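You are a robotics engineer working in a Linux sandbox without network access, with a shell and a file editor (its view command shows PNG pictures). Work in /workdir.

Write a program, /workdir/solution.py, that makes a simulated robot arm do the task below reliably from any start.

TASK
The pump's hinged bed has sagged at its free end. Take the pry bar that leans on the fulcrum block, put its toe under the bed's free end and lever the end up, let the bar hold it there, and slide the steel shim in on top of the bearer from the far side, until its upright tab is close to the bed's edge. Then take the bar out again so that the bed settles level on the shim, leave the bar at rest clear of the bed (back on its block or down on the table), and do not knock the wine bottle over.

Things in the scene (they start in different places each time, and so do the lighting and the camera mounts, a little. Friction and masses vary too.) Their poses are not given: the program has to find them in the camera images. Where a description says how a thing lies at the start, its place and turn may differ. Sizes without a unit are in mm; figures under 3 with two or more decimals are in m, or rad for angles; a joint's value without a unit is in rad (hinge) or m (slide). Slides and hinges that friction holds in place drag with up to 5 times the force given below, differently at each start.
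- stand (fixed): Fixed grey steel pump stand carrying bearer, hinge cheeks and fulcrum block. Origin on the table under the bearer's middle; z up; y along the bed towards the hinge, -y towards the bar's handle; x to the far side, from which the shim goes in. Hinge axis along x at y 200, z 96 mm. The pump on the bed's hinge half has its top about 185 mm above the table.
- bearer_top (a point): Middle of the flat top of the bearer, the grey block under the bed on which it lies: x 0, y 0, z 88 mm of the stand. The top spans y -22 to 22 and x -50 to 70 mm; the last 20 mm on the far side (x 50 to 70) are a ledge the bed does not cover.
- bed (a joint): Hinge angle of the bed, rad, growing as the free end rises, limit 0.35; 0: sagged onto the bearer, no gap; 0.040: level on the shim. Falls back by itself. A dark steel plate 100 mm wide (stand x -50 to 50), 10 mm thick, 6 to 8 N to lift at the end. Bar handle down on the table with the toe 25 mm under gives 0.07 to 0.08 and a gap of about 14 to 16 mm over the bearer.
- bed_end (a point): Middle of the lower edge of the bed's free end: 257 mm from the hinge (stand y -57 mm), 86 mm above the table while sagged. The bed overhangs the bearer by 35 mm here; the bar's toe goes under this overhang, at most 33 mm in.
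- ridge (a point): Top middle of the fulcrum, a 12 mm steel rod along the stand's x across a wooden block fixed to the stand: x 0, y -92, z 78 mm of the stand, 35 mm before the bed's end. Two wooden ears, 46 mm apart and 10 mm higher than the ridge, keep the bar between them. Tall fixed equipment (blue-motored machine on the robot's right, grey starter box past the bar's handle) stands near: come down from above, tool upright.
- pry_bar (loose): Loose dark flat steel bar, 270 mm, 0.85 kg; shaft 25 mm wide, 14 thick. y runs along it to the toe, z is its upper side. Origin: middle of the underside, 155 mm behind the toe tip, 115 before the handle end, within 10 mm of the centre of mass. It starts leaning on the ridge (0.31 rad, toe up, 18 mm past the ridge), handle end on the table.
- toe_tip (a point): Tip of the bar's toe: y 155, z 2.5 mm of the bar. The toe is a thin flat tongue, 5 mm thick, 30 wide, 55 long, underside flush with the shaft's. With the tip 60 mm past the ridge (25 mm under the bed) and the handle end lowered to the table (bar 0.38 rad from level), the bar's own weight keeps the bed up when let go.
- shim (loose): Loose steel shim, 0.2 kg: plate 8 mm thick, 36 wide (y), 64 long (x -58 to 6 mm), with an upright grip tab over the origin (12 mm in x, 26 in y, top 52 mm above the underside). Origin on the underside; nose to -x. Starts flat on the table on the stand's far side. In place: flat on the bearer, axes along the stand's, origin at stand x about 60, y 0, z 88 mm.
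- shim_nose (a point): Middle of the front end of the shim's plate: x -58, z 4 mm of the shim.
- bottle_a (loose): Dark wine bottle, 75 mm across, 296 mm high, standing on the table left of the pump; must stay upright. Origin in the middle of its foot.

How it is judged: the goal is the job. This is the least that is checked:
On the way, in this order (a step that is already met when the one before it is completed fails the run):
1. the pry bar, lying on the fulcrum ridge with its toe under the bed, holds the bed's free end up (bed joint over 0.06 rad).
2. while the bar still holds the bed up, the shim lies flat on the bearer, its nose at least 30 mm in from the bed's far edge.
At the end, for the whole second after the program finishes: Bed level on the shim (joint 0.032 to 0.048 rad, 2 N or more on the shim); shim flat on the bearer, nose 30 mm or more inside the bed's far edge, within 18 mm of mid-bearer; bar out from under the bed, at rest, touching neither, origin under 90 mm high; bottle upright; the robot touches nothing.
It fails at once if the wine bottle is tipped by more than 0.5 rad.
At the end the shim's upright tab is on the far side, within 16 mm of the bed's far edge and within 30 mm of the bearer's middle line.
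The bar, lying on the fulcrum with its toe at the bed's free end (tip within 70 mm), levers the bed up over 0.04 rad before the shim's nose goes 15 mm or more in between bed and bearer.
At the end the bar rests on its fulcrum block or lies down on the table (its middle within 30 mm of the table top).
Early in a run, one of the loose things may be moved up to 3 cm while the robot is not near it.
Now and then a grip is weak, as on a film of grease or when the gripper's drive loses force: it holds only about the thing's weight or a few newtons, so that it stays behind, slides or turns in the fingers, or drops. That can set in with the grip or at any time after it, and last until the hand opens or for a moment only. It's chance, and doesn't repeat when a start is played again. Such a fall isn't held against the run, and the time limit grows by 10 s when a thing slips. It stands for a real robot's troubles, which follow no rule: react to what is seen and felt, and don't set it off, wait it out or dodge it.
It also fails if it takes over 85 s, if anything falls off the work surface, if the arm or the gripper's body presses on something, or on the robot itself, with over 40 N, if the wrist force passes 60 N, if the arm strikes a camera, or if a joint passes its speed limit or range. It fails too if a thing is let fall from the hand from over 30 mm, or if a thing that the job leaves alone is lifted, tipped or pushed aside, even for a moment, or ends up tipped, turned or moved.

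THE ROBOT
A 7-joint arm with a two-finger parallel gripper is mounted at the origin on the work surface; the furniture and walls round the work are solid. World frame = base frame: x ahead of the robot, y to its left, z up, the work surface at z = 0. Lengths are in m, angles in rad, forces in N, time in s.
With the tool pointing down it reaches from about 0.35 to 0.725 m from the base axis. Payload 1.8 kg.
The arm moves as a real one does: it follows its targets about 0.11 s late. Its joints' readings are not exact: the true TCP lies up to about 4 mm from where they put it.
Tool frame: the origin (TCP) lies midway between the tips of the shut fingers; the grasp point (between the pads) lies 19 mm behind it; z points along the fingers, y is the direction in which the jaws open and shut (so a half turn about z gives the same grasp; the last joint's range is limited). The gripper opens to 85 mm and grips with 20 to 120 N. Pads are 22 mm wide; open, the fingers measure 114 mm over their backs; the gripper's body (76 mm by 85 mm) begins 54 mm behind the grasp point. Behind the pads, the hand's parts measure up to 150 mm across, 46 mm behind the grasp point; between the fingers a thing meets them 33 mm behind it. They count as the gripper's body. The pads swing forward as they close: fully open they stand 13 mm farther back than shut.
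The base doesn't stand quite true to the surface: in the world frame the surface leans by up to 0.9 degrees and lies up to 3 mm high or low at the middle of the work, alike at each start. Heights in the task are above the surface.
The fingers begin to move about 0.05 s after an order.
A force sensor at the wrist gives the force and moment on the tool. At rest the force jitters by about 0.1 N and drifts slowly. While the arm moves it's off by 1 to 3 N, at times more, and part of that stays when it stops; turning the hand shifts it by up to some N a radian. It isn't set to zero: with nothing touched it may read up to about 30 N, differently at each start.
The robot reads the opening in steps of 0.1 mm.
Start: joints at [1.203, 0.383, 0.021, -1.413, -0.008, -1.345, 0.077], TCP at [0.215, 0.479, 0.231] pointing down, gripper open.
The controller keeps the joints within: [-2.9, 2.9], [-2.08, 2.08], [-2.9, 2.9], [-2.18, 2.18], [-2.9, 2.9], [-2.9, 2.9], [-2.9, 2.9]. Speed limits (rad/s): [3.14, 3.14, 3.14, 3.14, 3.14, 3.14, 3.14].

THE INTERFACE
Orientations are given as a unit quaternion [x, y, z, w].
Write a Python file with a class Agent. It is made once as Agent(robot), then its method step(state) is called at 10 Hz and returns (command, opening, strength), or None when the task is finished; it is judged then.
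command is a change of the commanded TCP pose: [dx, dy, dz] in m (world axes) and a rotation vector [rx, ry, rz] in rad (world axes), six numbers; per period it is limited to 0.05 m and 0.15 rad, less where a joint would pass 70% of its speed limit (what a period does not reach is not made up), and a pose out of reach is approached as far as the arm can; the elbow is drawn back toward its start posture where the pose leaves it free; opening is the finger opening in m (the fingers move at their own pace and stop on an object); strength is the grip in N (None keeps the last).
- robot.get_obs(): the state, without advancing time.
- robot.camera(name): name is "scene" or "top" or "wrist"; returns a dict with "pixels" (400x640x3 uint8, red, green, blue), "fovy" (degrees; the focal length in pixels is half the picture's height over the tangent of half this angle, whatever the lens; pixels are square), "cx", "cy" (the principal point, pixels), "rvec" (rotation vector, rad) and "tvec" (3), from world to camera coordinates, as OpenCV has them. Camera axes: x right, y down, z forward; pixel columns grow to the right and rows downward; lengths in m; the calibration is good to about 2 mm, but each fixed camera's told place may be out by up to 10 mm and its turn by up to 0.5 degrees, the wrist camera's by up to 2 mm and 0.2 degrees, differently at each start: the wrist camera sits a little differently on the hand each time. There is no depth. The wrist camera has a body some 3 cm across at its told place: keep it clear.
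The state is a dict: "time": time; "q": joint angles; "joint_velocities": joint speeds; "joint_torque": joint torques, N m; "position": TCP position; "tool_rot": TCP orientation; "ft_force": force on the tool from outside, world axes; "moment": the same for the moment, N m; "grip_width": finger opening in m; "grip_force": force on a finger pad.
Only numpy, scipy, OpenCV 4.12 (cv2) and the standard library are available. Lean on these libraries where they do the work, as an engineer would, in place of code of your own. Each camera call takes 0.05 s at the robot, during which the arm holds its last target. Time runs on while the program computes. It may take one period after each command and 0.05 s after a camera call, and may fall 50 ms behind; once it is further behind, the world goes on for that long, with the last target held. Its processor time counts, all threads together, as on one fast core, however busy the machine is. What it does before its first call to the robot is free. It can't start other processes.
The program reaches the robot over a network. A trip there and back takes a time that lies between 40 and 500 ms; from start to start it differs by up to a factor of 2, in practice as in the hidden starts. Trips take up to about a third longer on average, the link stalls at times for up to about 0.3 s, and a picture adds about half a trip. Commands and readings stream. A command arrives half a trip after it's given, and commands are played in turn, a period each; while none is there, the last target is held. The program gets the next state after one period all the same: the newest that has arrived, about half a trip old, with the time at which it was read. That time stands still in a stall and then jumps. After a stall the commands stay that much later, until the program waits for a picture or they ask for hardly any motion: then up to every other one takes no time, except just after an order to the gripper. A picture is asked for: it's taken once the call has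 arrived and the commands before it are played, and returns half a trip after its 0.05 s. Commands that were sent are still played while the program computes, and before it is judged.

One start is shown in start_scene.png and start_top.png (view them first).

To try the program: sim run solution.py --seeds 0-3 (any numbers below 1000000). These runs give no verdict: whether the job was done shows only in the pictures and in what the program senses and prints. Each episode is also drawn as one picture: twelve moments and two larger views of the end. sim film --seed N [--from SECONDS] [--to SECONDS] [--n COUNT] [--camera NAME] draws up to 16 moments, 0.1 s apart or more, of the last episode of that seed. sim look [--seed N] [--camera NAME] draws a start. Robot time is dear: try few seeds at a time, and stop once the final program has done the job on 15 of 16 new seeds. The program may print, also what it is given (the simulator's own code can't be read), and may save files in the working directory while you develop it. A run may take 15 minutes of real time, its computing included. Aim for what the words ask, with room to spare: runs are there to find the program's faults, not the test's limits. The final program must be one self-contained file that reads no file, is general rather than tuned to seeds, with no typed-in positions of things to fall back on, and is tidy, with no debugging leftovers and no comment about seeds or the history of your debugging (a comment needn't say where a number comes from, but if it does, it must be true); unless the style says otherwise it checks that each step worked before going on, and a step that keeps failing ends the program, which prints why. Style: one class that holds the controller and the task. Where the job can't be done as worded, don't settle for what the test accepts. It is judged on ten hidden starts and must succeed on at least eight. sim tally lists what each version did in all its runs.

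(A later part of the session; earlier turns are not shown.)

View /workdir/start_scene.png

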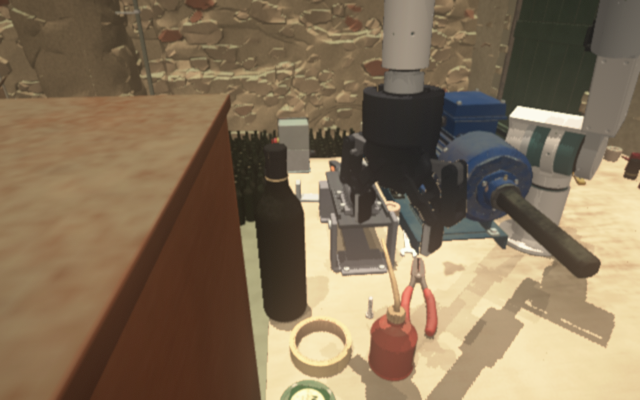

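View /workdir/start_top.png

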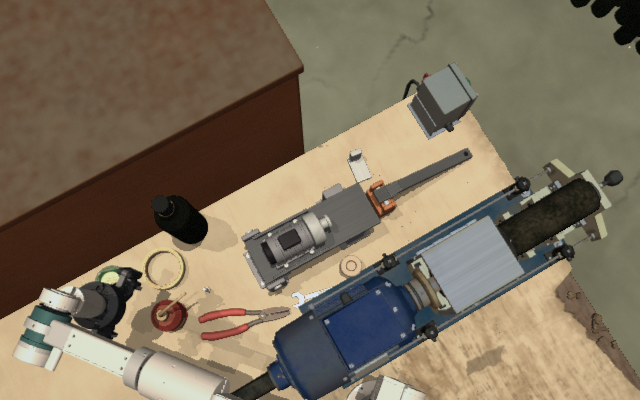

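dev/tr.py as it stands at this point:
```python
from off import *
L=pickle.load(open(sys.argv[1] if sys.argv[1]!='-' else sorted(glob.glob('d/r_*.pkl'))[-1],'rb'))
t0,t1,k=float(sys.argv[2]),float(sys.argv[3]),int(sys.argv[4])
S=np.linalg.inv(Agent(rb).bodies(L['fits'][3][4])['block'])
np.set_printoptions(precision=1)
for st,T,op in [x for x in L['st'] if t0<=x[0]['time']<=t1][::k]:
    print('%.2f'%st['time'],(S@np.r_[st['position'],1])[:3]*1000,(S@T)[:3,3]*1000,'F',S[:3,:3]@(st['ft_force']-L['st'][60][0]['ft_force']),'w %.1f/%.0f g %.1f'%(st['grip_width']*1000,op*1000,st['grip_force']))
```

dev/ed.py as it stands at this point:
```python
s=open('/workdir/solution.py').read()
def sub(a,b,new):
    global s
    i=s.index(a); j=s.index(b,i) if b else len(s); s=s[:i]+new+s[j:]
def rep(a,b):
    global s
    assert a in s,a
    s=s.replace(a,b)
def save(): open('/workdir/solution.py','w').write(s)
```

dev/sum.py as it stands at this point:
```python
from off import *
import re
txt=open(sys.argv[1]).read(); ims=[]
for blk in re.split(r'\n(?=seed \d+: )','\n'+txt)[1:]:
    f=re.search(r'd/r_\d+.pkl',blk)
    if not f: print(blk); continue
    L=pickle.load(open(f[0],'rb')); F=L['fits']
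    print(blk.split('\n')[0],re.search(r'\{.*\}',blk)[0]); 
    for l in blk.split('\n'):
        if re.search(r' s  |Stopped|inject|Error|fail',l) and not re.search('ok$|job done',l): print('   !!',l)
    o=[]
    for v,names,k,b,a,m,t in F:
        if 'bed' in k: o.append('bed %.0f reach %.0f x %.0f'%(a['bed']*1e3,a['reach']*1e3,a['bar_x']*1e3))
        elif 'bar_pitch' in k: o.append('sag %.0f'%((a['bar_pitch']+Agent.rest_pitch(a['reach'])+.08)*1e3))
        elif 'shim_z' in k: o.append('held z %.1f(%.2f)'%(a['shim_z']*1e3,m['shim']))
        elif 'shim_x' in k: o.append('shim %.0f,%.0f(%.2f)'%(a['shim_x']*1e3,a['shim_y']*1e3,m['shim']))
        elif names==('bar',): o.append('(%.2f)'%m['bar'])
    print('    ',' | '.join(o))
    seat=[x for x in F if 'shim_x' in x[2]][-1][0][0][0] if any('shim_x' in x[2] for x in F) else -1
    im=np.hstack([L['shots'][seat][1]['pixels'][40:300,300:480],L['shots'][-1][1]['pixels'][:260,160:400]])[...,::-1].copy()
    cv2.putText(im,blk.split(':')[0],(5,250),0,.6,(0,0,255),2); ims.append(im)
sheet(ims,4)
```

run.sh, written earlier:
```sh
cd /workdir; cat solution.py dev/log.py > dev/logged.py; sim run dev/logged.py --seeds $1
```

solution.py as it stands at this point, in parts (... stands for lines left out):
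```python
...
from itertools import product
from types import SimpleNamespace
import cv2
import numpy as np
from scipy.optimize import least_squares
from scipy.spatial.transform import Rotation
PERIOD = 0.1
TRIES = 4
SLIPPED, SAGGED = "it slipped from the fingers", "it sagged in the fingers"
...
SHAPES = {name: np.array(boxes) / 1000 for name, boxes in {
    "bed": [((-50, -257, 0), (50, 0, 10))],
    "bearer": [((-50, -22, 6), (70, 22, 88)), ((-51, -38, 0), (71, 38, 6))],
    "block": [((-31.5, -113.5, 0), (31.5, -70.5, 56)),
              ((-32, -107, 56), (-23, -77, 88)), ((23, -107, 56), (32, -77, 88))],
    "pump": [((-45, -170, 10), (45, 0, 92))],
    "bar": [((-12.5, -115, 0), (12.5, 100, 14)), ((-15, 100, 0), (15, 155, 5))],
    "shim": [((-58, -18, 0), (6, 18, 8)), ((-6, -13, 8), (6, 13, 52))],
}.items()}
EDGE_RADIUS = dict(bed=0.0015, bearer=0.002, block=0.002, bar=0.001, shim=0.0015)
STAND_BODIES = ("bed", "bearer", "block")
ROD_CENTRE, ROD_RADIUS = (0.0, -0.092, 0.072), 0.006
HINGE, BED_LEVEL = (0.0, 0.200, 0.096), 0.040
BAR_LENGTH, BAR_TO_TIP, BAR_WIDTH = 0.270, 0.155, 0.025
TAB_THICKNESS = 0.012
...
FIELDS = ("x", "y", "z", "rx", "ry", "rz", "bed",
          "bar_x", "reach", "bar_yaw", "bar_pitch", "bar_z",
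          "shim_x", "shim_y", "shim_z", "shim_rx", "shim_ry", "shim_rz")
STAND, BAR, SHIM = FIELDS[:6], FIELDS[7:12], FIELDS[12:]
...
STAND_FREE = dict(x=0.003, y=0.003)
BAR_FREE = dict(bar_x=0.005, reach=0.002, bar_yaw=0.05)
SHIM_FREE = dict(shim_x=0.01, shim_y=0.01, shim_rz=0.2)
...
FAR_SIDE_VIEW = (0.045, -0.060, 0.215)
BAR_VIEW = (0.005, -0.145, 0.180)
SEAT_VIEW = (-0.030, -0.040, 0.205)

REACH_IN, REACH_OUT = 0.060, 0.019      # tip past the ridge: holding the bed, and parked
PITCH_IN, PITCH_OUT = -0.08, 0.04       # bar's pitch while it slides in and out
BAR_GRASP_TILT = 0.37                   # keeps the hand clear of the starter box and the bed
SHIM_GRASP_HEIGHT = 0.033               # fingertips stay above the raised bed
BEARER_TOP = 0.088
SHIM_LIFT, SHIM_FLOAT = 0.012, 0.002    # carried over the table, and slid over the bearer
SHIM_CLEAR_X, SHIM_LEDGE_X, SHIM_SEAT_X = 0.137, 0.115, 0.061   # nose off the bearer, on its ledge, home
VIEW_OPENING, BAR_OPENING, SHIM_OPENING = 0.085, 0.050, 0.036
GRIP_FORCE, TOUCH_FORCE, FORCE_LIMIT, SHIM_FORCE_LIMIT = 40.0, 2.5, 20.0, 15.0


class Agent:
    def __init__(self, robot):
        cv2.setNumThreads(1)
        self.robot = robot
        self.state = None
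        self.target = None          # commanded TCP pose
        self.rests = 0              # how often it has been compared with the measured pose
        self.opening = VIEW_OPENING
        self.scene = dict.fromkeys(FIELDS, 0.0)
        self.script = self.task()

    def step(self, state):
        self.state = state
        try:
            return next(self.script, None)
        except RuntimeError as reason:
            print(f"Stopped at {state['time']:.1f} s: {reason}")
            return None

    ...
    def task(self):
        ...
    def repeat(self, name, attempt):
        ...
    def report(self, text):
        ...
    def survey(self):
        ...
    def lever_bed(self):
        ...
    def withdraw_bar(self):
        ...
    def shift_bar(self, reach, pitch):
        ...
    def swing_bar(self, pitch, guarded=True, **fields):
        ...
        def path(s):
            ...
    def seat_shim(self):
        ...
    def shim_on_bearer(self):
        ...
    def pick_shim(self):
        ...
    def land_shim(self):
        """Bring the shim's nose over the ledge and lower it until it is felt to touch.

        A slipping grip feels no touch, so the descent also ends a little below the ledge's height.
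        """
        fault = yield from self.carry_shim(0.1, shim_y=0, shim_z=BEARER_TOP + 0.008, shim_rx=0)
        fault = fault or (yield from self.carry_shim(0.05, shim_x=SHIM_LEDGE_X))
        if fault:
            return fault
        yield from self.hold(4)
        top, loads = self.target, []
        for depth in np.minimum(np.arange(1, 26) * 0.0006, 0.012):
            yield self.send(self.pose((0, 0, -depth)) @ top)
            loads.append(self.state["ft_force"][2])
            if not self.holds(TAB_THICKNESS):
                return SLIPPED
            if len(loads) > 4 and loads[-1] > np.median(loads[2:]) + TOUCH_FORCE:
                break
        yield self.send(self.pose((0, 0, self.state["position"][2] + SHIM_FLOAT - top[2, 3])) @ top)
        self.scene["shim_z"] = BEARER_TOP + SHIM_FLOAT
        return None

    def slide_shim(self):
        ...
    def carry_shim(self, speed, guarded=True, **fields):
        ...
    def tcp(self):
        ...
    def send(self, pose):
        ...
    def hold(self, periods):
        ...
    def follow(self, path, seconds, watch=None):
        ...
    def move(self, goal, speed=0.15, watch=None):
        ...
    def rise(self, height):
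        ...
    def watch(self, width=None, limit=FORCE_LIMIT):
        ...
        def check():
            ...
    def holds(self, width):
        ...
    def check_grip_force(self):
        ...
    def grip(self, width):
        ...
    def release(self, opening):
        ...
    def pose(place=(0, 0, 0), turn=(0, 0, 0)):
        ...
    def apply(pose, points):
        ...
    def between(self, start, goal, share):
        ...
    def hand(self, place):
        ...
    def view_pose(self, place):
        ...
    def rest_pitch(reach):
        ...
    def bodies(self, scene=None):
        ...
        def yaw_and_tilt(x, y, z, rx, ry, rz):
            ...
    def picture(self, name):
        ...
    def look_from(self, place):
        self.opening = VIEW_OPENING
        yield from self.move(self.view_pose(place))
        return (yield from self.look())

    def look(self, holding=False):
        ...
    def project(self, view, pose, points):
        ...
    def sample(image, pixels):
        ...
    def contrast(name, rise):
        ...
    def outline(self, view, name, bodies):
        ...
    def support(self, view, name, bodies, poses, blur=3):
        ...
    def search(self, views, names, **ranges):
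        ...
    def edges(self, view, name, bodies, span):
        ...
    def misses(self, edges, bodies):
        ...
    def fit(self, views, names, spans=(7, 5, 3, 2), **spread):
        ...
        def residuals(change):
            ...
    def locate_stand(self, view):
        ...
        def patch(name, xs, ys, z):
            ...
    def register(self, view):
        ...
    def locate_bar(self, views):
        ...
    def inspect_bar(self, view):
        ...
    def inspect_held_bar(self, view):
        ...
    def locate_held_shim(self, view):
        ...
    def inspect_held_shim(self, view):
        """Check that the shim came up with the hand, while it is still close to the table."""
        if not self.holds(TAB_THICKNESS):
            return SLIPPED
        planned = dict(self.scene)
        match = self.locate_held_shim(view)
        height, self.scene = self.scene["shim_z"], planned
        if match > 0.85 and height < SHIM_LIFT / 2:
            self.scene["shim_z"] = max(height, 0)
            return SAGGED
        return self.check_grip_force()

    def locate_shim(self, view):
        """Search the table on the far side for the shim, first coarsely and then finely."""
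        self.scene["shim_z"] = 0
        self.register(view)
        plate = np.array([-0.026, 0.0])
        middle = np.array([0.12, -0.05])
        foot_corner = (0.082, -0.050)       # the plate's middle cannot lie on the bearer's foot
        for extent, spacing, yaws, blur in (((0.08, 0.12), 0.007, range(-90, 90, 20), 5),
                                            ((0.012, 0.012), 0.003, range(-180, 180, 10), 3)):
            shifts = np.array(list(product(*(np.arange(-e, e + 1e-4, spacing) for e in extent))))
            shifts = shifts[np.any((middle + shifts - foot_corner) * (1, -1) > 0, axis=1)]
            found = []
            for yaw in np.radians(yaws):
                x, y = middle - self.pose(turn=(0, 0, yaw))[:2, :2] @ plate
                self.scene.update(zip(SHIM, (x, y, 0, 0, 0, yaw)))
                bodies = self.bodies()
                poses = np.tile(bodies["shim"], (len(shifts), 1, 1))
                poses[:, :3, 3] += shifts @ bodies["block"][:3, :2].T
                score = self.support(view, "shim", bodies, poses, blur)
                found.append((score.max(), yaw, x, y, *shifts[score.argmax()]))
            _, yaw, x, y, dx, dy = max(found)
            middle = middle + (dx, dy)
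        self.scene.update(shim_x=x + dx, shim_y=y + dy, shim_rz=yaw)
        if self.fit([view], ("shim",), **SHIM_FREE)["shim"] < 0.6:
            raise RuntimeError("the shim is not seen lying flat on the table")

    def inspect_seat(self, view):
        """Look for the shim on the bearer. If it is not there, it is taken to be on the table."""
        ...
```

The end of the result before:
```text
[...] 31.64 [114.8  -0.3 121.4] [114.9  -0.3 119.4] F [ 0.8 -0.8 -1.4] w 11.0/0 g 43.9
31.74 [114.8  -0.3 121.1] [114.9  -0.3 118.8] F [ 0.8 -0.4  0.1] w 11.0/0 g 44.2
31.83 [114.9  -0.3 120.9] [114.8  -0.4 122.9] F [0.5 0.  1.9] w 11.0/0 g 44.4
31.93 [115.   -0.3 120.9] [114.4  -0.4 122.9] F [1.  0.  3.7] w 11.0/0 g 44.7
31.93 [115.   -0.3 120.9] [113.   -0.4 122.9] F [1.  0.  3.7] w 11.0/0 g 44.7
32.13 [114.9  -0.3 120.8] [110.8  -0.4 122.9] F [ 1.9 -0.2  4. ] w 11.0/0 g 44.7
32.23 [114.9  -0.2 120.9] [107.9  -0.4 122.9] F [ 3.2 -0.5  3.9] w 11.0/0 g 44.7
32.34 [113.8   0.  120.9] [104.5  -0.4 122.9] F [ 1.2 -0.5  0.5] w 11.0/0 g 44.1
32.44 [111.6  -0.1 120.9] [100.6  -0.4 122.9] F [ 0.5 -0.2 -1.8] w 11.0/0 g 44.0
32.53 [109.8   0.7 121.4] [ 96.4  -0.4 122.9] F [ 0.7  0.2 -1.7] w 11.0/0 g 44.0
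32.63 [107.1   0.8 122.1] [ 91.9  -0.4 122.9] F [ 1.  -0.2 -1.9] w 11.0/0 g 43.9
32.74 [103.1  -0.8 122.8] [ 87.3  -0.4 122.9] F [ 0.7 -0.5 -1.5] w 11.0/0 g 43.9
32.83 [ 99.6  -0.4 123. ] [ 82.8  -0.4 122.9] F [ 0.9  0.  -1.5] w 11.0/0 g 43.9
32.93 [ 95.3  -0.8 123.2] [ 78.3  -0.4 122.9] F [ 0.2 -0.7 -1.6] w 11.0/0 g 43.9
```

```bash
cd /workdir; python3 dev/tr.py $(ls d/r_*013771.pkl) 28 35.5 1
```

```text
28.09 [136.3  -0.8  87.1] [136.9  -0.7 113.7] F [ 0.5  0.5 -4.3] w 11.0/0 g 42.3
28.18 [136.6  -1.2  97.6] [136.9  -0.7 121.7] F [-0.7 -0.1 -2.6] w 11.6/0 g 17.7
28.28 [136.7  -0.8 108. ] [136.9  -0.7 127. ] F [ 0.4  1.5 -2.1] w 10.7/0 g 45.1
28.38 [136.8  -0.6 117.1] [136.9  -0.7 129. ] F [ 0.4  1.1 -2.5] w 10.7/0 g 45.1
28.48 [136.8  -0.8 124. ] [135.7  -0.7 129. ] F [-0.7  0.6 -2.3] w 10.7/0 g 45.1
28.58 [136.8  -0.6 127.8] [132.5  -0.7 129. ] F [-0.2  0.4 -2.8] w 10.7/0 g 45.1
28.69 [136.5  -0.5 129.3] [128.2  -0.7 129. ] F [-0.2  0.1 -2.9] w 10.7/0 g 45.1
28.79 [135.8  -0.8 131. ] [123.5  -0.7 129. ] F [ 0.2  0.  -2.3] w 10.7/0 g 45.1
28.88 [132.2  -0.1 130.5] [119.2  -0.7 129. ] F [-0.4  0.1 -3. ] w 10.7/0 g 45.1
28.98 [127.3   0.6 129.9] [116.1  -0.7 129. ] F [-0.1  0.4 -3.4] w 10.7/0 g 45.1
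29.08 [122.3  -0.8 129.8] [114.9  -0.7 129. ] F [-1.1  0.5 -2.8] w 10.7/0 g 45.1
29.19 [117.9  -0.8 129.6] [114.9  -0.7 129. ] F [-0.2  0.7 -2. ] w 10.7/0 g 45.1
29.28 [115.7  -1.  129.5] [114.9  -0.7 129. ] F [ 0.2  0.6 -2.7] w 10.7/0 g 45.1
29.38 [114.9  -1.1 129.4] [114.9  -0.7 129. ] F [-0.4  0.2 -2.7] w 10.7/0 g 45.1
29.49 [114.8  -0.9 129.2] [114.9  -0.7 129. ] F [-0.2  0.4 -2.8] w 10.7/0 g 45.1
29.57 [114.7  -1.1 129.2] [114.9  -0.7 128.4] F [-0.1  0.2 -2.9] w 10.7/0 g 45.1
29.69 [114.7  -0.8 129.2] [114.9  -0.7 127.8] F [-0.2  0.2 -2.7] w 10.7/0 g 45.1
29.79 [114.6  -1.1 129. ] [114.9  -0.7 127.2] F [-0.   0.1 -2.8] w 10.7/0 g 45.1
29.88 [114.6  -0.8 128.7] [114.9  -0.7 126.6] F [-0.1  0.5 -2.8] w 10.7/0 g 45.1
29.98 [114.7  -1.  128.5] [114.9  -0.6 126. ] F [-0.1 -0.1 -2.4] w 10.7/0 g 45.1
30.09 [114.7  -0.8 128.1] [114.9  -0.6 125.4] F [-0.2  0.1 -2.9] w 10.7/0 g 45.1
30.19 [114.9  -0.7 127.9] [114.9  -0.6 124.8] F [-0.4  0.1 -2.5] w 10.7/0 g 45.2
30.29 [114.9  -0.7 127.7] [114.9  -0.6 124.2] F [-0.5 -0.1 -1.5] w 10.7/0 g 45.3
30.38 [115.   -0.7 127.6] [114.9  -0.6 123.6] F [-0.3  0.1 -0.2] w 10.7/0 g 45.4
30.48 [115.2  -0.8 127.3] [114.9  -0.7 129.3] F [-0.1  0.2  3. ] w 10.7/0 g 45.8
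30.59 [115.4  -1.2 126.9] [114.4  -0.7 129.3] F [ 0.8 -0.1  6.1] w 10.7/0 g 46.3
30.69 [115.4  -1.1 126.9] [113.   -0.7 129.3] F [0.5 0.1 5.7] w 10.7/0 g 46.2
30.79 [115.3  -1.1 127.1] [110.8  -0.7 129.3] F [ 2.5 -0.2  5. ] w 10.7/0 g 46.1
30.89 [115.   -1.  127.4] [107.9  -0.7 129.3] F [ 1.8 -0.3  2.1] w 10.7/0 g 45.7
30.98 [113.3  -0.7 127.6] [104.5  -0.7 129.3] F [ 1.2 -0.1 -0. ] w 10.7/0 g 45.5
31.08 [109.5   0.3 127.4] [100.6  -0.7 129.3] F [ 1.4 -0.5 -1.8] w 10.7/0 g 45.3
31.18 [105.7   1.3 127.4] [ 96.4  -0.7 129.3] F [-0.1  0.4 -1.9] w 10.7/0 g 45.1
31.28 [102.1   0.2 127.9] [ 91.9  -0.7 129.3] F [-0.4  0.1 -2.2] w 10.7/0 g 45.1
31.39 [ 98.   -0.7 128.7] [ 87.4  -0.7 129.3] F [-0.3  0.9 -2.4] w 10.7/0 g 45.1
31.49 [ 93.9  -1.  129. ] [ 82.8  -0.7 129.3] F [-0.2  0.1 -3.4] w 10.7/0 g 45.1
31.59 [ 89.4  -1.6 129.3] [ 78.4  -0.7 129.3] F [-0.3  0.2 -2.6] w 10.7/0 g 45.1
31.69 [ 85.   -1.1 129.4] [ 74.1  -0.7 129.3] F [-0.   0.4 -2.9] w 10.7/0 g 45.1
31.79 [ 80.6  -0.9 129.5] [ 70.3  -0.7 129.3] F [-0.4 -0.2 -3.2] w 10.7/0 g 45.1
31.89 [ 76.4  -0.8 129.5] [ 66.8  -0.7 129.3] F [ 0.3  0.9 -2.7] w 10.7/0 g 45.1
31.99 [ 72.3  -0.6 129.5] [ 64.   -0.7 129.3] F [-0.1 -0.3 -2.2] w 10.7/0 g 45.1
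32.09 [ 68.7  -0.6 129.5] [ 61.8  -0.7 129.3] F [-0.2  0.6 -2.2] w 10.7/0 g 45.1
32.19 [ 65.5  -0.6 129.5] [ 60.4  -0.7 129.3] F [ 0.1 -0.5 -2.6] w 10.7/0 g 45.1
32.29 [ 63.   -0.6 129.5] [ 59.9  -0.7 129.3] F [-0.3  0.  -2.7] w 10.7/0 g 45.1
32.39 [ 61.1  -0.6 129.5] [ 59.9  -0.7 128.8] F [ 0.2  0.  -2.8] w 10.7/0 g 45.1
32.49 [ 60.1  -0.6 129.5] [ 59.9  -0.7 127.8] F [-0.1  0.  -2.9] w 10.7/0 g 45.1
32.58 [ 59.9  -0.6 129.3] [ 59.9  -0.7 126.7] F [-0.3  0.  -2.8] w 10.7/0 g 45.1
32.69 [ 59.9  -0.6 128.9] [ 59.9  -0.7 126.3] F [-0.2  0.1 -2.4] w 10.7/0 g 45.1
32.78 [ 59.9  -0.6 128.5] [ 59.9  -0.7 126.3] F [-0.3 -0.  -2.7] w 10.7/0 g 45.1
32.89 [ 59.9  -0.7 128.2] [ 59.9  -0.7 126.3] F [-0.4  0.3 -2.7] w 10.7/0 g 45.1
32.99 [ 60.   -0.7 128.1] [ 59.9  -0.7 126.3] F [-0.4  0.2 -2.5] w 10.7/36 g 45.1
33.08 [ 60.   -0.7 127.9] [ 59.9  -0.7 126.3] F [-0.3  0.  -2.8] w 10.7/36 g 45.1
33.18 [ 59.9  -1.1 127.8] [ 59.9  -0.7 126.3] F [-0.2 -0.3 -0.5] w 21.5/36 g 0.0
33.29 [ 59.8  -0.8 127.3] [ 59.9  -0.7 130.8] F [-0.1  0.1 -1. ] w 35.7/36 g 0.0
33.39 [ 59.7  -0.9 126.9] [ 59.9  -0.8 141.7] F [-0.4  0.1 -1. ] w 36.0/36 g 0.0
33.49 [ 58.4  -0.7 126.9] [ 59.9  -1.  154.6] F [-0.1  0.  -0.9] w 36.0/36 g 0.0
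33.58 [ 56.    0.2 130.5] [ 59.8  -1.1 165.5] F [-0.   0.3 -1. ] w 36.0/36 g 0.0
33.68 [ 57.1  -0.8 143.8] [ 59.8  -1.1 170.1] F [ 0.6  0.4 -0.2] w 36.0/36 g 0.0
33.78 [ 59.4  -0.8 156.9] [ 56.8  -2.5 171.3] F [-0.6 -0.3 -0.3] w 36.0/85 g 0.0
33.88 [ 60.   -1.6 165.6] [ 48.5  -6.1 174.5] F [-0.5  0.5 -0.6] w 36.0/85 g 0.0
33.99 [ 58.5  -0.7 170.2] [ 36.5 -11.4 179.1] F [-0.4  0.7 -1. ] w 48.0/85 g 0.0
34.09 [ 55.7  -2.9 174.5] [ 22.3 -17.6 184.6] F [ 0.1 -0.2 -1.1] w 62.7/85 g 0.0
34.19 [ 45.3  -6.3 177.9] [  7.4 -24.2 190.4] F [ 0.  -0.  -1.7] w 76.6/85 g 0.0
34.29 [ 31.9 -12.1 182.7] [ -6.8 -30.4 195.9] F [ 1.   0.9 -0.7] w 84.9/85 g 0.0
34.39 [ 16.7 -19.8 188.2] [-18.8 -35.7 200.6] F [ 0.   0.5 -0.6] w 85.0/85 g 0.0
34.49 [  1.3 -28.4 193.7] [-27.  -39.3 203.8] F [ 0.2 -0.4 -1.8] w 85.0/85 g 0.0
34.59 [-13.  -34.2 198.7] [-30.1 -40.7 205. ] F [-0.4  1.4 -0.1] w 85.0/85 g 0.0
34.69 [-23.2 -37.8 202.5] [-30.1 -40.7 205. ] F [-0.5 -0.6  0.2] w 85.0/85 g 0.0
34.79 [-28.8 -40.4 204.7] [-30.1 -40.7 205. ] F [-0.6  0.6 -0.8] w 85.0/85 g 0.0
34.89 [-30.3 -40.4 205.2] [-30.1 -40.7 205. ] F [-0.6  0.3 -0.6] w 85.0/85 g 0.0
34.90 [-30.4 -40.4 205.1] [-30.1 -40.7 205. ] F [-0.4  0.5 -0.8] w 85.0/85 g 0.0
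35.08 [-30.6 -40.3 205. ] [-30.1 -40.7 205. ] F [-0.5  0.  -0.8] w 85.0/85 g 0.0
35.34 [-30.8 -40.5 205. ] [-29.2 -43.6 204.3] F [-0.3  0.2 -0.9] w 85.0/85 g 0.0
35.43 [-30.8 -40.9 205.2] [-26.5 -51.5 202.4] F [-0.3  0.4 -1.2] w 85.0/85 g 0.0
```

```bash
cd /workdir; python3 - <<'E'
import sys; sys.path.insert(0,'dev')
from ed import *
rep('''        fault = yield from self.carry_shim(0.1, shim_y=0, shim_z=BEARER_TOP + 0.008, shim_rx=0)
        fault = fault or (yield from self.carry_shim(0.05, shim_x=SHIM_LEDGE_X))
        if fault:
            return fault
        yield from self.hold(4)
        top, loads = self.target, []
        for depth in np.minimum(np.arange(1, 26) * 0.0006, 0.012):
''','''        above = dict(shim_y=0, shim_z=BEARER_TOP + SHIM_HOVER, shim_rx=0)
        self.least_grip = GRIP_FORCE
        fault = yield from self.carry_shim(0.1, **above)
        yield from self.hold(2)
        if not fault and self.least_grip < 0.75 * GRIP_FORCE and self.holds(TAB_THICKNESS):
            self.report("the grip gave way for a moment; looking at the shim again")
            self.locate_held_shim((yield from self.look(holding=True)))
            fault = yield from self.carry_shim(0.05, **above)
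        fault = fault or (yield from self.carry_shim(0.05, shim_x=SHIM_LEDGE_X))
        if fault:
            return fault
        watch = self.watch(TAB_THICKNESS, SHIM_FORCE_LIMIT)
        yield from self.hold(4)
        top, loads = self.target, []
        for depth in np.minimum(np.arange(1, 32) * 0.0006, SHIM_HOVER + 0.004):
''')
rep('''            if not self.holds(TAB_THICKNESS):
                return SLIPPED
            if len(loads)''','''            if fault := watch():
                return fault
            if len(loads)''')
rep('''        watch = self.watch(TAB_THICKNESS, SHIM_FORCE_LIMIT)
        yield from self.hold(4)
''','''        yield from self.hold(4)
''')
rep('''        above = dict(shim_y=0''','''        watch = self.watch(TAB_THICKNESS, SHIM_FORCE_LIMIT)
        above = dict(shim_y=0''')
rep("SHIM_LIFT, SHIM_FLOAT = 0.012, 0.002    # carried over the table, and slid over the bearer","SHIM_LIFT, SHIM_HOVER, SHIM_FLOAT = 0.012, 0.012, 0.002         # over table, ledge and bearer")
rep("= 40.0, 2.5, 20.0, 15.0","= 40.0, 2.5, 20.0, 10.0")
rep("        self.opening = VIEW_OPENING\n        self.scene =","        self.opening = VIEW_OPENING\n        self.least_grip = 0.0       # lowest pad force since it was last reset\n        self.scene =")
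rep("        self.state = state\n        try:","        self.state = state\n        self.least_grip = min(self.least_grip, state[\"grip_force\"])\n        try:")
rep('''            raise RuntimeError("the shim is not seen lying flat on the table")
''','''            raise RuntimeError("the shim is not seen lying flat on the table")
        if not -1.5 < self.scene["shim_rz"] < 0.9:
            raise RuntimeError("the shim lies turned further than the wrist can follow")
''')
save()
E
(cat solution.py dev/log.py; cat <<'E'
Logged=Agent
class Agent(Logged):
    once=0
    def land_shim(s):
        if not s.once:
            s.once=1; s.scene['shim_z']+=.016; print('inject unfelt sag')
        return (yield from super().land_shim())
E
) > dev/sag.py; sim run dev/sag.py --seeds 19 > d/a.txt & sh dev/run.sh 15,16 > d/out.txt; wait; cat d/a.txt >> d/out.txt; python3 dev/sum.py d/out.txt; sed -n '/# -* geometry/,$p' solution.py
```

View /workdir/d/x.png

```text
seed 15: ran (38.17 s, 0.67 s of it while the program computed) {'wrist_N': 8.29, 'joint_speed': 0.49}
   !!     TypeError: Agent.fit() takes 3 positional arguments but 4 were given
     (0.74) | (0.89) | bed -4 reach 19 x 1 | sag 51 | (0.93) | bed 76 reach 63 x -4 | shim 128,-64(0.96) | shim 128,-63(0.88) | held z 13.7(1.00)
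seed 16: ran (45.92 s, 0.78 s of it while the program computed) {'wrist_N': 8.39, 'joint_speed': 0.48}
   !!      27.2 s  seat the shim: it sagged in the fingers
   !!     TypeError: Agent.fit() takes 3 positional arguments but 4 were given
     (0.77) | (0.96) | bed -1 reach 20 x -1 | sag 36 | (0.93) | bed 77 reach 63 x -2 | shim 114,-76(0.96) | shim 114,-75(0.95) | held z 3.3(1.00) | shim 114,-76(0.96) | shim 114,-75(0.96) | held z 9.1(1.00)
seed 19: ran (40.57 s, 0.45 s of it while the program computed) {'wrist_N': 16.23, 'joint_speed': 0.46}
   !!     inject unfelt sag
   !!      29.8 s  seat the shim: the hand met resistance
   !!     TypeError: Agent.fit() takes 3 positional arguments but 4 were given
     (0.63) | (0.93) | bed -2 reach 20 x -2 | sag 42 | (0.93) | bed 78 reach 62 x -2 | shim 123,-68(0.99) | shim 123,-67(1.00) | held z 13.8(1.00) | held z 85.8(1.00)
    # ---------------------------------------------------------------- geometry

    @staticmethod
    def pose(place=(0, 0, 0), turn=(0, 0, 0)):
        matrix = np.eye(4)
        matrix[:3, :3] = cv2.Rodrigues(np.array(turn, float))[0]
        matrix[:3, 3] = place
        return matrix

    @staticmethod
    def apply(pose, points):
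        return points @ np.swapaxes(pose[..., :3, :3], -1, -2) + pose[..., None, :3, 3]

    def between(self, start, goal, share):
        turn = Rotation.from_matrix(start[:3, :3].T @ goal[:3, :3]).as_rotvec()
        return self.pose(share * (goal[:3, 3] - start[:3, 3])) @ start @ self.pose(turn=share * turn)

    def hand(self, place):
        """Tool pointing down with its jaws along x and its camera on the +y side."""
        return self.pose(place, (0, 0, np.pi / 2)) @ self.pose(turn=(np.pi, 0, 0))

    def view_pose(self, place):
        return self.bodies()["block"] @ self.hand(place)

    @staticmethod
    def rest_pitch(reach):
        """Pitch of the bar lying on the rod with its handle end on the table."""
        behind, height = BAR_LENGTH - reach, ROD_CENTRE[2]
        return np.arctan2(ROD_RADIUS, behind) + np.arcsin(height / np.hypot(behind, ROD_RADIUS))

    def bodies(self, scene=None):
        """World pose of every body."""
        s = scene or self.scene

        def yaw_and_tilt(x, y, z, rx, ry, rz):
            return self.pose((x, y, z), (0, 0, rz)) @ self.pose(turn=(rx, ry, 0))

        stand = yaw_and_tilt(*(s[k] for k in STAND))
        bed = stand @ self.pose(HINGE, (BED_LEVEL - s["bed"], 0, 0))
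        rod = yaw_and_tilt(s["bar_x"], *ROD_CENTRE[1:], self.rest_pitch(s["reach"]) + s["bar_pitch"], 0, s["bar_yaw"])
        bar = stand @ rod @ self.pose((0, s["reach"] - BAR_TO_TIP, ROD_RADIUS + s["bar_z"]))
        shim = stand @ yaw_and_tilt(*(s[k] for k in SHIM))
        return dict(bearer=stand, block=stand, bed=bed, pump=bed, bar=bar, shim=shim)

    # ---------------------------------------------------------------- perception

    def picture(self, name):
        shot = self.robot.camera(name)
        rgb = cv2.GaussianBlur(shot["pixels"].astype(np.float32), (0, 0), 0.6) + 8
        from_world = self.pose(shot["tvec"], shot["rvec"])
        return SimpleNamespace(
            rgb=rgb, focal=len(rgb) / 2 / np.tan(np.radians(shot["fovy"]) / 2),
            centre=np.array([shot["cx"], shot["cy"]]), size=np.array(rgb.shape[1::-1]),
            from_world=from_world, to_world=np.linalg.inv(from_world), against_table=False)

    def look_from(self, place):
        self.opening = VIEW_OPENING
        yield from self.move(self.view_pose(place))
        return (yield from self.look())

    def look(self, holding=False):
        """Take a wrist picture at rest. With an empty hand, also learn the arm's steady offset."""
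        yield from self.hold(5 if holding else 4)
        view = self.picture("wrist")
        yield from self.hold(1)
        view.tool = self.tcp()
        if not holding:
            self.rests += 1
            self.target = self.between(self.target, view.tool, 1 / self.rests)
        inner = self.state["grip_width"] / 2 - 0.001
        finger = np.array([((-0.012, inner, -0.05), (0.012, inner + 0.016, 0.001)),
                           ((-0.02, inner - 0.004, -0.075), (0.02, inner + 0.04, -0.048))])
        palm = np.array([((-0.01, -0.08, -0.1), (0.01, 0.08, -0.07))])
        view.hand = np.vstack([finger, np.sort(finger * (1, -1, 1), axis=1), palm])
        return view

    def project(self, view, pose, points):
        local = self.apply(view.from_world @ pose, points)
        return view.centre + view.focal * local[..., :2] / local[..., 2:]

    @staticmethod
    def sample(image, pixels):
        return cv2.remap(image, pixels.astype(np.float32), None, cv2.INTER_LINEAR, borderMode=cv2.BORDER_REPLICATE)

    @staticmethod
    def contrast(name, rise):
        """Edge strength from the relative rise of red, green and blue outwards.

        Mostly the change of warmth, which a shadow leaves alone: steel is cooler than the
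        table, and the wooden block is warmer.
        """
        warmer = rise[..., 0] - rise[..., 2]
        return np.maximum(-warmer if name == "block" else warmer, 0) + 0.12 * np.abs(rise[..., 1])

    def outline(self, view, name, bodies):
        """A body's visible silhouette in its own frame: points, one-pixel steps outwards, edge axes."""
        pose, radius = bodies[name], EDGE_RADIUS[name]
        eye = (np.linalg.inv(pose) @ view.to_world)[:3, 3]
        parts = []
        for box, axis, i, j in product(SHAPES[name], range(3), (0, 1), (0, 1)):
            a, b = (axis + 1) % 3, (axis + 2) % 3
            facing = (eye < box[0], eye > box[1])
            if facing[i][a] == facing[j][b]:
                continue
            core = box + [[radius], [-radius]]
            along = np.arange(core[0, axis] + 0.001, core[1, axis], 0.003)
            edge = np.empty((len(along), 3))
            edge[:, axis], edge[:, a], edge[:, b] = along, core[i, a], core[j, b]
            normal = np.cross(np.eye(3)[axis], edge[0] - eye)
            normal *= np.sign(normal @ (edge[0] - box.mean(0))) / np.linalg.norm(normal)
            parts.append((edge + radius * normal, np.tile(normal, (len(edge), 1)), np.full(len(edge), axis)))
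        points, normals, axes = map(np.concatenate, zip(*parts))
        depth = self.apply(view.from_world @ pose, points)[:, 2:]
        steps = normals * depth / view.focal
        pixels = self.project(view, pose, points)
        seen = (depth[:, 0] > 0) & np.all((pixels > 6) & (pixels < view.size - 7), axis=1)

        covers = {other: (bodies[other], SHAPES[other]) for other in SHAPES}
        covers["hand"] = (view.tool, view.hand)
        if name != "shim" and self.scene["shim_z"] == 0:
            del covers["shim"]
        for other, (frame, boxes) in covers.items():
            relative = np.linalg.inv(frame) @ pose
            start = self.apply(relative, eye[None])
            rays = self.apply(relative, points + 1.5 * steps + radius * normals) - start
            crossings = (boxes[:, :, None] - start) / rays
            enter, leave = crossings.min(1).max(-1), crossings.max(1).min(-1)
            beyond = np.inf if other == name or view.against_table else 1
            seen &= ~np.any((enter < leave) & (leave > 0) & (enter < beyond), axis=0)
        return points[seen], steps[seen], axes[seen]

    def support(self, view, name, bodies, poses, blur=3):
        """Edge strength along a body's outline for each of many poses; all edge directions count alike."""
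        points, steps, axes = self.outline(view, name, bodies)
        if not len(points):
            return np.zeros(len(poses))
        outer, inner = (self.sample(view.rgb, self.project(view, poses, points + k * steps)) for k in (blur, -blur))
        strength = np.minimum(self.contrast(name, 2 * (outer - inner) / (outer + inner)), 0.25)
        return strength @ (np.where(axes == 2, 0.3, 1) / (np.bincount(axes)[axes] + 3))

    def search(self, views, names, **ranges):
        """Set fields to the grid point whose outlines lie best on edges.

        The outlines are worked out afresh for each value of the first field only.
        """
        first, *others = ranges
        found = []
        for value in ranges[first]:
            scene = {**self.scene, first: value}
            grid = [{**scene, **dict(zip(others, values))} for values in product(*(ranges[k] for k in others))]
            candidates = [self.bodies(point) for point in grid]
            score = sum(self.support(view, name, self.bodies(scene), np.array([c[name] for c in candidates]))
                        for view, name in product(views, names))
            found.append((score.max(), grid[score.argmax()]))
        self.scene = max(found, key=lambda entry: entry[0])[1]

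    def edges(self, view, name, bodies, span):
        """For each outline point the strongest edge within span pixels across the outline."""
        points, steps, axes = self.outline(view, name, bodies)
        if not len(points):
            return None
        pixels, outside, ahead = (self.project(view, bodies[name], points + step)
                                  for step in (0, steps, 0.001 * np.eye(3)[axes]))
        normals = (ahead - pixels)[:, ::-1] * (1, -1)
        normals *= (np.sign(np.sum(normals * (outside - pixels), 1)) / np.linalg.norm(normals, axis=1))[:, None]
        offsets = np.arange(-span - 1.5, span + 1.6, 0.5)
        profile = self.sample(view.rgb, pixels[:, None] + offsets[:, None] * normals[:, None])
        strength = self.contrast(name, (profile[:, 4:] - profile[:, :-4]) / profile.mean(1, keepdims=True))
        peak = strength[:, 1:-1].argmax(1) + 1
        low, top, high = (strength[np.arange(len(peak)), peak + k] for k in (-1, 0, 1))
        offset = offsets[peak + 2] + 0.25 * (high - low) / np.maximum(2 * top - low - high, 1e-6)
        weight = np.where((top > 0.025) & (top >= low) & (top >= high), np.sqrt(np.minimum(top / 0.2, 1)), 0)
        return SimpleNamespace(view=view, name=name, points=points, axes=axes, normals=normals, weight=weight,
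                               found=pixels + np.clip(offset, -span, span)[:, None] * normals)

    def misses(self, edges, bodies):
        pixels = self.project(edges.view, bodies[edges.name], edges.points)
        return np.sum((pixels - edges.found) * edges.normals, 1)

    def fit(self, views, names, spans=(7, 5, 3, 2), **spread):
        """Refine the fields whose expected errors are given, seeking edges within spans of pixels.

        Returns for each body the share of its outline that lies on edges: of the parts along
        its y or of those across it, whichever is worse.
        """
        prior = np.array([self.scene[k] for k in spread])
        sigma = np.array(list(spread.values()))

        def residuals(change):
            bodies = self.bodies({**self.scene, **dict(zip(spread, prior + change * sigma))})
            return np.concatenate([change] + [g.weight * np.arctan(2 / span * self.misses(g, bodies)) for g in groups])

        change = np.zeros(len(spread))
        for span in spans:
            bodies = self.bodies()
            groups = [g for view, name in product(views, names) if (g := self.edges(view, name, bodies, span))]
            change = least_squares(residuals, change, ftol=1e-4, max_nfev=12).x
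            self.scene.update(zip(spread, prior + change * sigma))
        bodies = self.bodies()
        hits = {key: [] for key in product(names, (True, False))}
        for g, lengthwise in product(groups, (True, False)):
            on_edge = (g.weight > 0) & (np.abs(self.misses(g, bodies)) < 2)
            hits[g.name, lengthwise].extend(on_edge[(g.axes == 1) == lengthwise])
        shares = {key: sum(found) / max(len(found), 5) for key, found in hits.items()}
        return {name: min(shares[name, True], shares[name, False]) for name in names}

    def locate_stand(self, view):
        """Find the reddish block that has the dark bed on one side and the dark bar on the other."""
        red, green, blue = cv2.split(np.log(view.rgb))
        warmth = red - blue
        layers = cv2.merge([warmth, green])
        warm = (warmth > np.median(warmth) + 0.3).astype(np.float32)
        spots = cv2.GaussianBlur(warm, (0, 0), 8) - cv2.GaussianBlur(warm, (0, 0), 16)
        rows, cols = np.nonzero(spots == cv2.dilate(spots, np.ones((21, 21))))
        pixels = np.c_[cols, rows][np.argsort(-spots[rows, cols])[:20]]
        rays = np.c_[(pixels - view.centre) / view.focal, np.ones(len(pixels))] @ view.to_world[:3, :3].T
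        eye = view.to_world[:3, 3]
        blocks = eye + rays * (0.06 - eye[2]) / rays[:, 2:]
        turns = [self.pose(turn=(0, 0, yaw)) for yaw in np.radians(np.arange(0, 360, 2))]
        offsets = [self.pose((x, 0.092, -0.06)) for x in (-0.012, -0.006, 0, 0.006, 0.012)]
        stands = np.array([self.pose(block) for block in blocks])[:, None, None] @ np.array(turns)[:, None] @ offsets
        stands = stands.reshape(-1, 4, 4)
        bodies = self.bodies()

        def patch(name, xs, ys, z):
            points = np.array(list(product(xs, ys, [z])))
            return self.sample(layers, self.project(view, stands @ bodies[name], points))

        length = np.linspace(-0.1, 0.08, 10)
        bar, left, right = (patch("bar", [x], length, 0.01) for x in (0, -0.025, 0.025))
        bed = patch("bed", (-0.04, 0, 0.04), (-0.24, -0.2), 0.01)
        block = patch("block", (-0.027, 0.027), (-0.1, -0.084), 0.08)
        steel = np.concatenate([bar, bed], axis=1)
        stripe = np.clip(np.minimum(left, right) - bar, 0, 0.3).sum(2).mean(1)
        wood = np.clip(block[..., 0].mean(1) - steel[..., 0].mean(1), 0, 0.6)
        score = stripe + wood - steel.std(1).sum(1)
        best = stands[np.argmax(score)]
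        if score.max() < 0.55:
            raise RuntimeError("the top camera does not show the stand with the bar on it")
        self.scene.update(x=best[0, 3], y=best[1, 3], rz=np.arctan2(best[1, 0], best[0, 0]))

    def register(self, view):
        """Shift the stand to where this view sees it: the arm's readings err by a few mm."""
        shifts = np.linspace(-0.006, 0.006, 9)
        self.search([view], STAND_BODIES, bed=[self.scene["bed"]], x=self.scene["x"] + shifts, y=self.scene["y"] + shifts)
        self.fit([view], STAND_BODIES, **STAND_FREE)

    def locate_bar(self, views):
        self.scene.update(bar_pitch=0.0, bar_z=0.0)
        self.search(views, ("bar",), reach=[self.scene["reach"]], bar_x=np.linspace(-0.009, 0.009, 7),
                    bar_yaw=np.linspace(-0.24, 0.24, 33))
        self.search(views, ("bar",), reach=np.arange(0.0, 0.072, 0.002))
        return self.fit(views, ("bar",), **BAR_FREE)["bar"]

    def inspect_bar(self, view):
        """Measure the resting bar and the bed's angle."""
        self.search([view], ("bed",), bed=np.arange(0.0, 0.11, 0.01))
        self.register(view)
        if self.locate_bar([view]) < 0.4:
            raise RuntimeError("the bar is not seen lying on the ridge")
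        self.fit([view], ("bed",), bed=0.02, x=0.0005, y=0.0005)

    def inspect_held_bar(self, view):
        """Check that the bar came up with the hand."""
        planned = dict(self.scene)
        self.search([view], ("bar",), bar_pitch=planned["bar_pitch"] + np.arange(-0.06, 0.25, 0.02),
                    bar_x=planned["bar_x"] + np.linspace(-0.005, 0.005, 11))
        self.fit([view], ("bar",), bar_x=0.003, bar_yaw=0.02, bar_pitch=0.05)
        sag = self.scene["bar_pitch"] - planned["bar_pitch"]
        self.scene = planned
        if sag < 0.095:
            return None
        self.scene["bar_pitch"] += sag
        return SAGGED

    def locate_held_shim(self, view):
        view.against_table = True
        self.search([view], ("shim",), shim_z=self.scene["shim_z"] + np.arange(-0.021, 0.004, 0.003),
                    shim_x=self.scene["shim_x"] + np.linspace(-0.006, 0.006, 5),
                    shim_y=self.scene["shim_y"] + np.linspace(-0.012, 0.012, 9))
        return self.fit([view], ("shim",), shim_x=0.003, shim_y=0.005, shim_z=0.005,
                        shim_rx=0.05, shim_rz=0.02)["shim"]

    def inspect_held_shim(self, view):
        """Check that the shim came up with the hand, while it is still close to the table."""
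        if not self.holds(TAB_THICKNESS):
            return SLIPPED
        planned = dict(self.scene)
        match = self.locate_held_shim(view)
        height, self.scene = self.scene["shim_z"], planned
        if match > 0.85 and height < SHIM_LIFT / 2:
            self.scene["shim_z"] = max(height, 0)
            return SAGGED
        return self.check_grip_force()

    def locate_shim(self, view):
        """Search the table on the far side for the shim, first coarsely and then finely."""
        self.scene["shim_z"] = 0
        self.register(view)
        plate = np.array([-0.026, 0.0])
        middle = np.array([0.12, -0.05])
        foot_corner = (0.082, -0.050)       # the plate's middle cannot lie on the bearer's foot
        for extent, spacing, yaws, blur in (((0.08, 0.12), 0.007, range(-90, 90, 20), 5),
                                            ((0.012, 0.012), 0.003, range(-180, 180, 10), 3)):
            shifts = np.array(list(product(*(np.arange(-e, e + 1e-4, spacing) for e in extent))))
            shifts = shifts[np.any((middle + shifts - foot_corner) * (1, -1) > 0, axis=1)]
            found = []
            for yaw in np.radians(yaws):
                x, y = middle - self.pose(turn=(0, 0, yaw))[:2, :2] @ plate
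                self.scene.update(zip(SHIM, (x, y, 0, 0, 0, yaw)))
                bodies = self.bodies()
                poses = np.tile(bodies["shim"], (len(shifts), 1, 1))
                poses[:, :3, 3] += shifts @ bodies["block"][:3, :2].T
                score = self.support(view, "shim", bodies, poses, blur)
                found.append((score.max(), yaw, x, y, *shifts[score.argmax()]))
            _, yaw, x, y, dx, dy = max(found)
            middle = middle + (dx, dy)
        self.scene.update(shim_x=x + dx, shim_y=y + dy, shim_rz=yaw)
        if self.fit([view], ("shim",), **SHIM_FREE)["shim"] < 0.6:
            raise RuntimeError("the shim is not seen lying flat on the table")
        if not -1.5 < self.scene["shim_rz"] < 0.9:
            raise RuntimeError("the shim lies turned further than the wrist can follow")

    def inspect_seat(self, view):
        """Look for the shim on the bearer. If it is not there, it is taken to be on the table."""
        self.scene.update(zip(SHIM, (SHIM_SEAT_X, 0, BEARER_TOP, 0, 0, 0)))
        self.register(view)
        view.against_table = True
        self.search([view], ("shim",), shim_x=np.arange(0.056, 0.1, 0.0015), shim_y=np.linspace(-0.015, 0.015, 31))
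        if self.fit([view], ("shim",), (2, 2), shim_x=0.002, shim_y=0.002)["shim"] < 0.5:
            self.scene["shim_z"] = 0
            return "the shim is not on the bearer"
        if self.scene["shim_x"] > SHIM_SEAT_X + 0.0035 or abs(self.scene["shim_y"]) > 0.01:
            return "the shim is not home"
        return None
```

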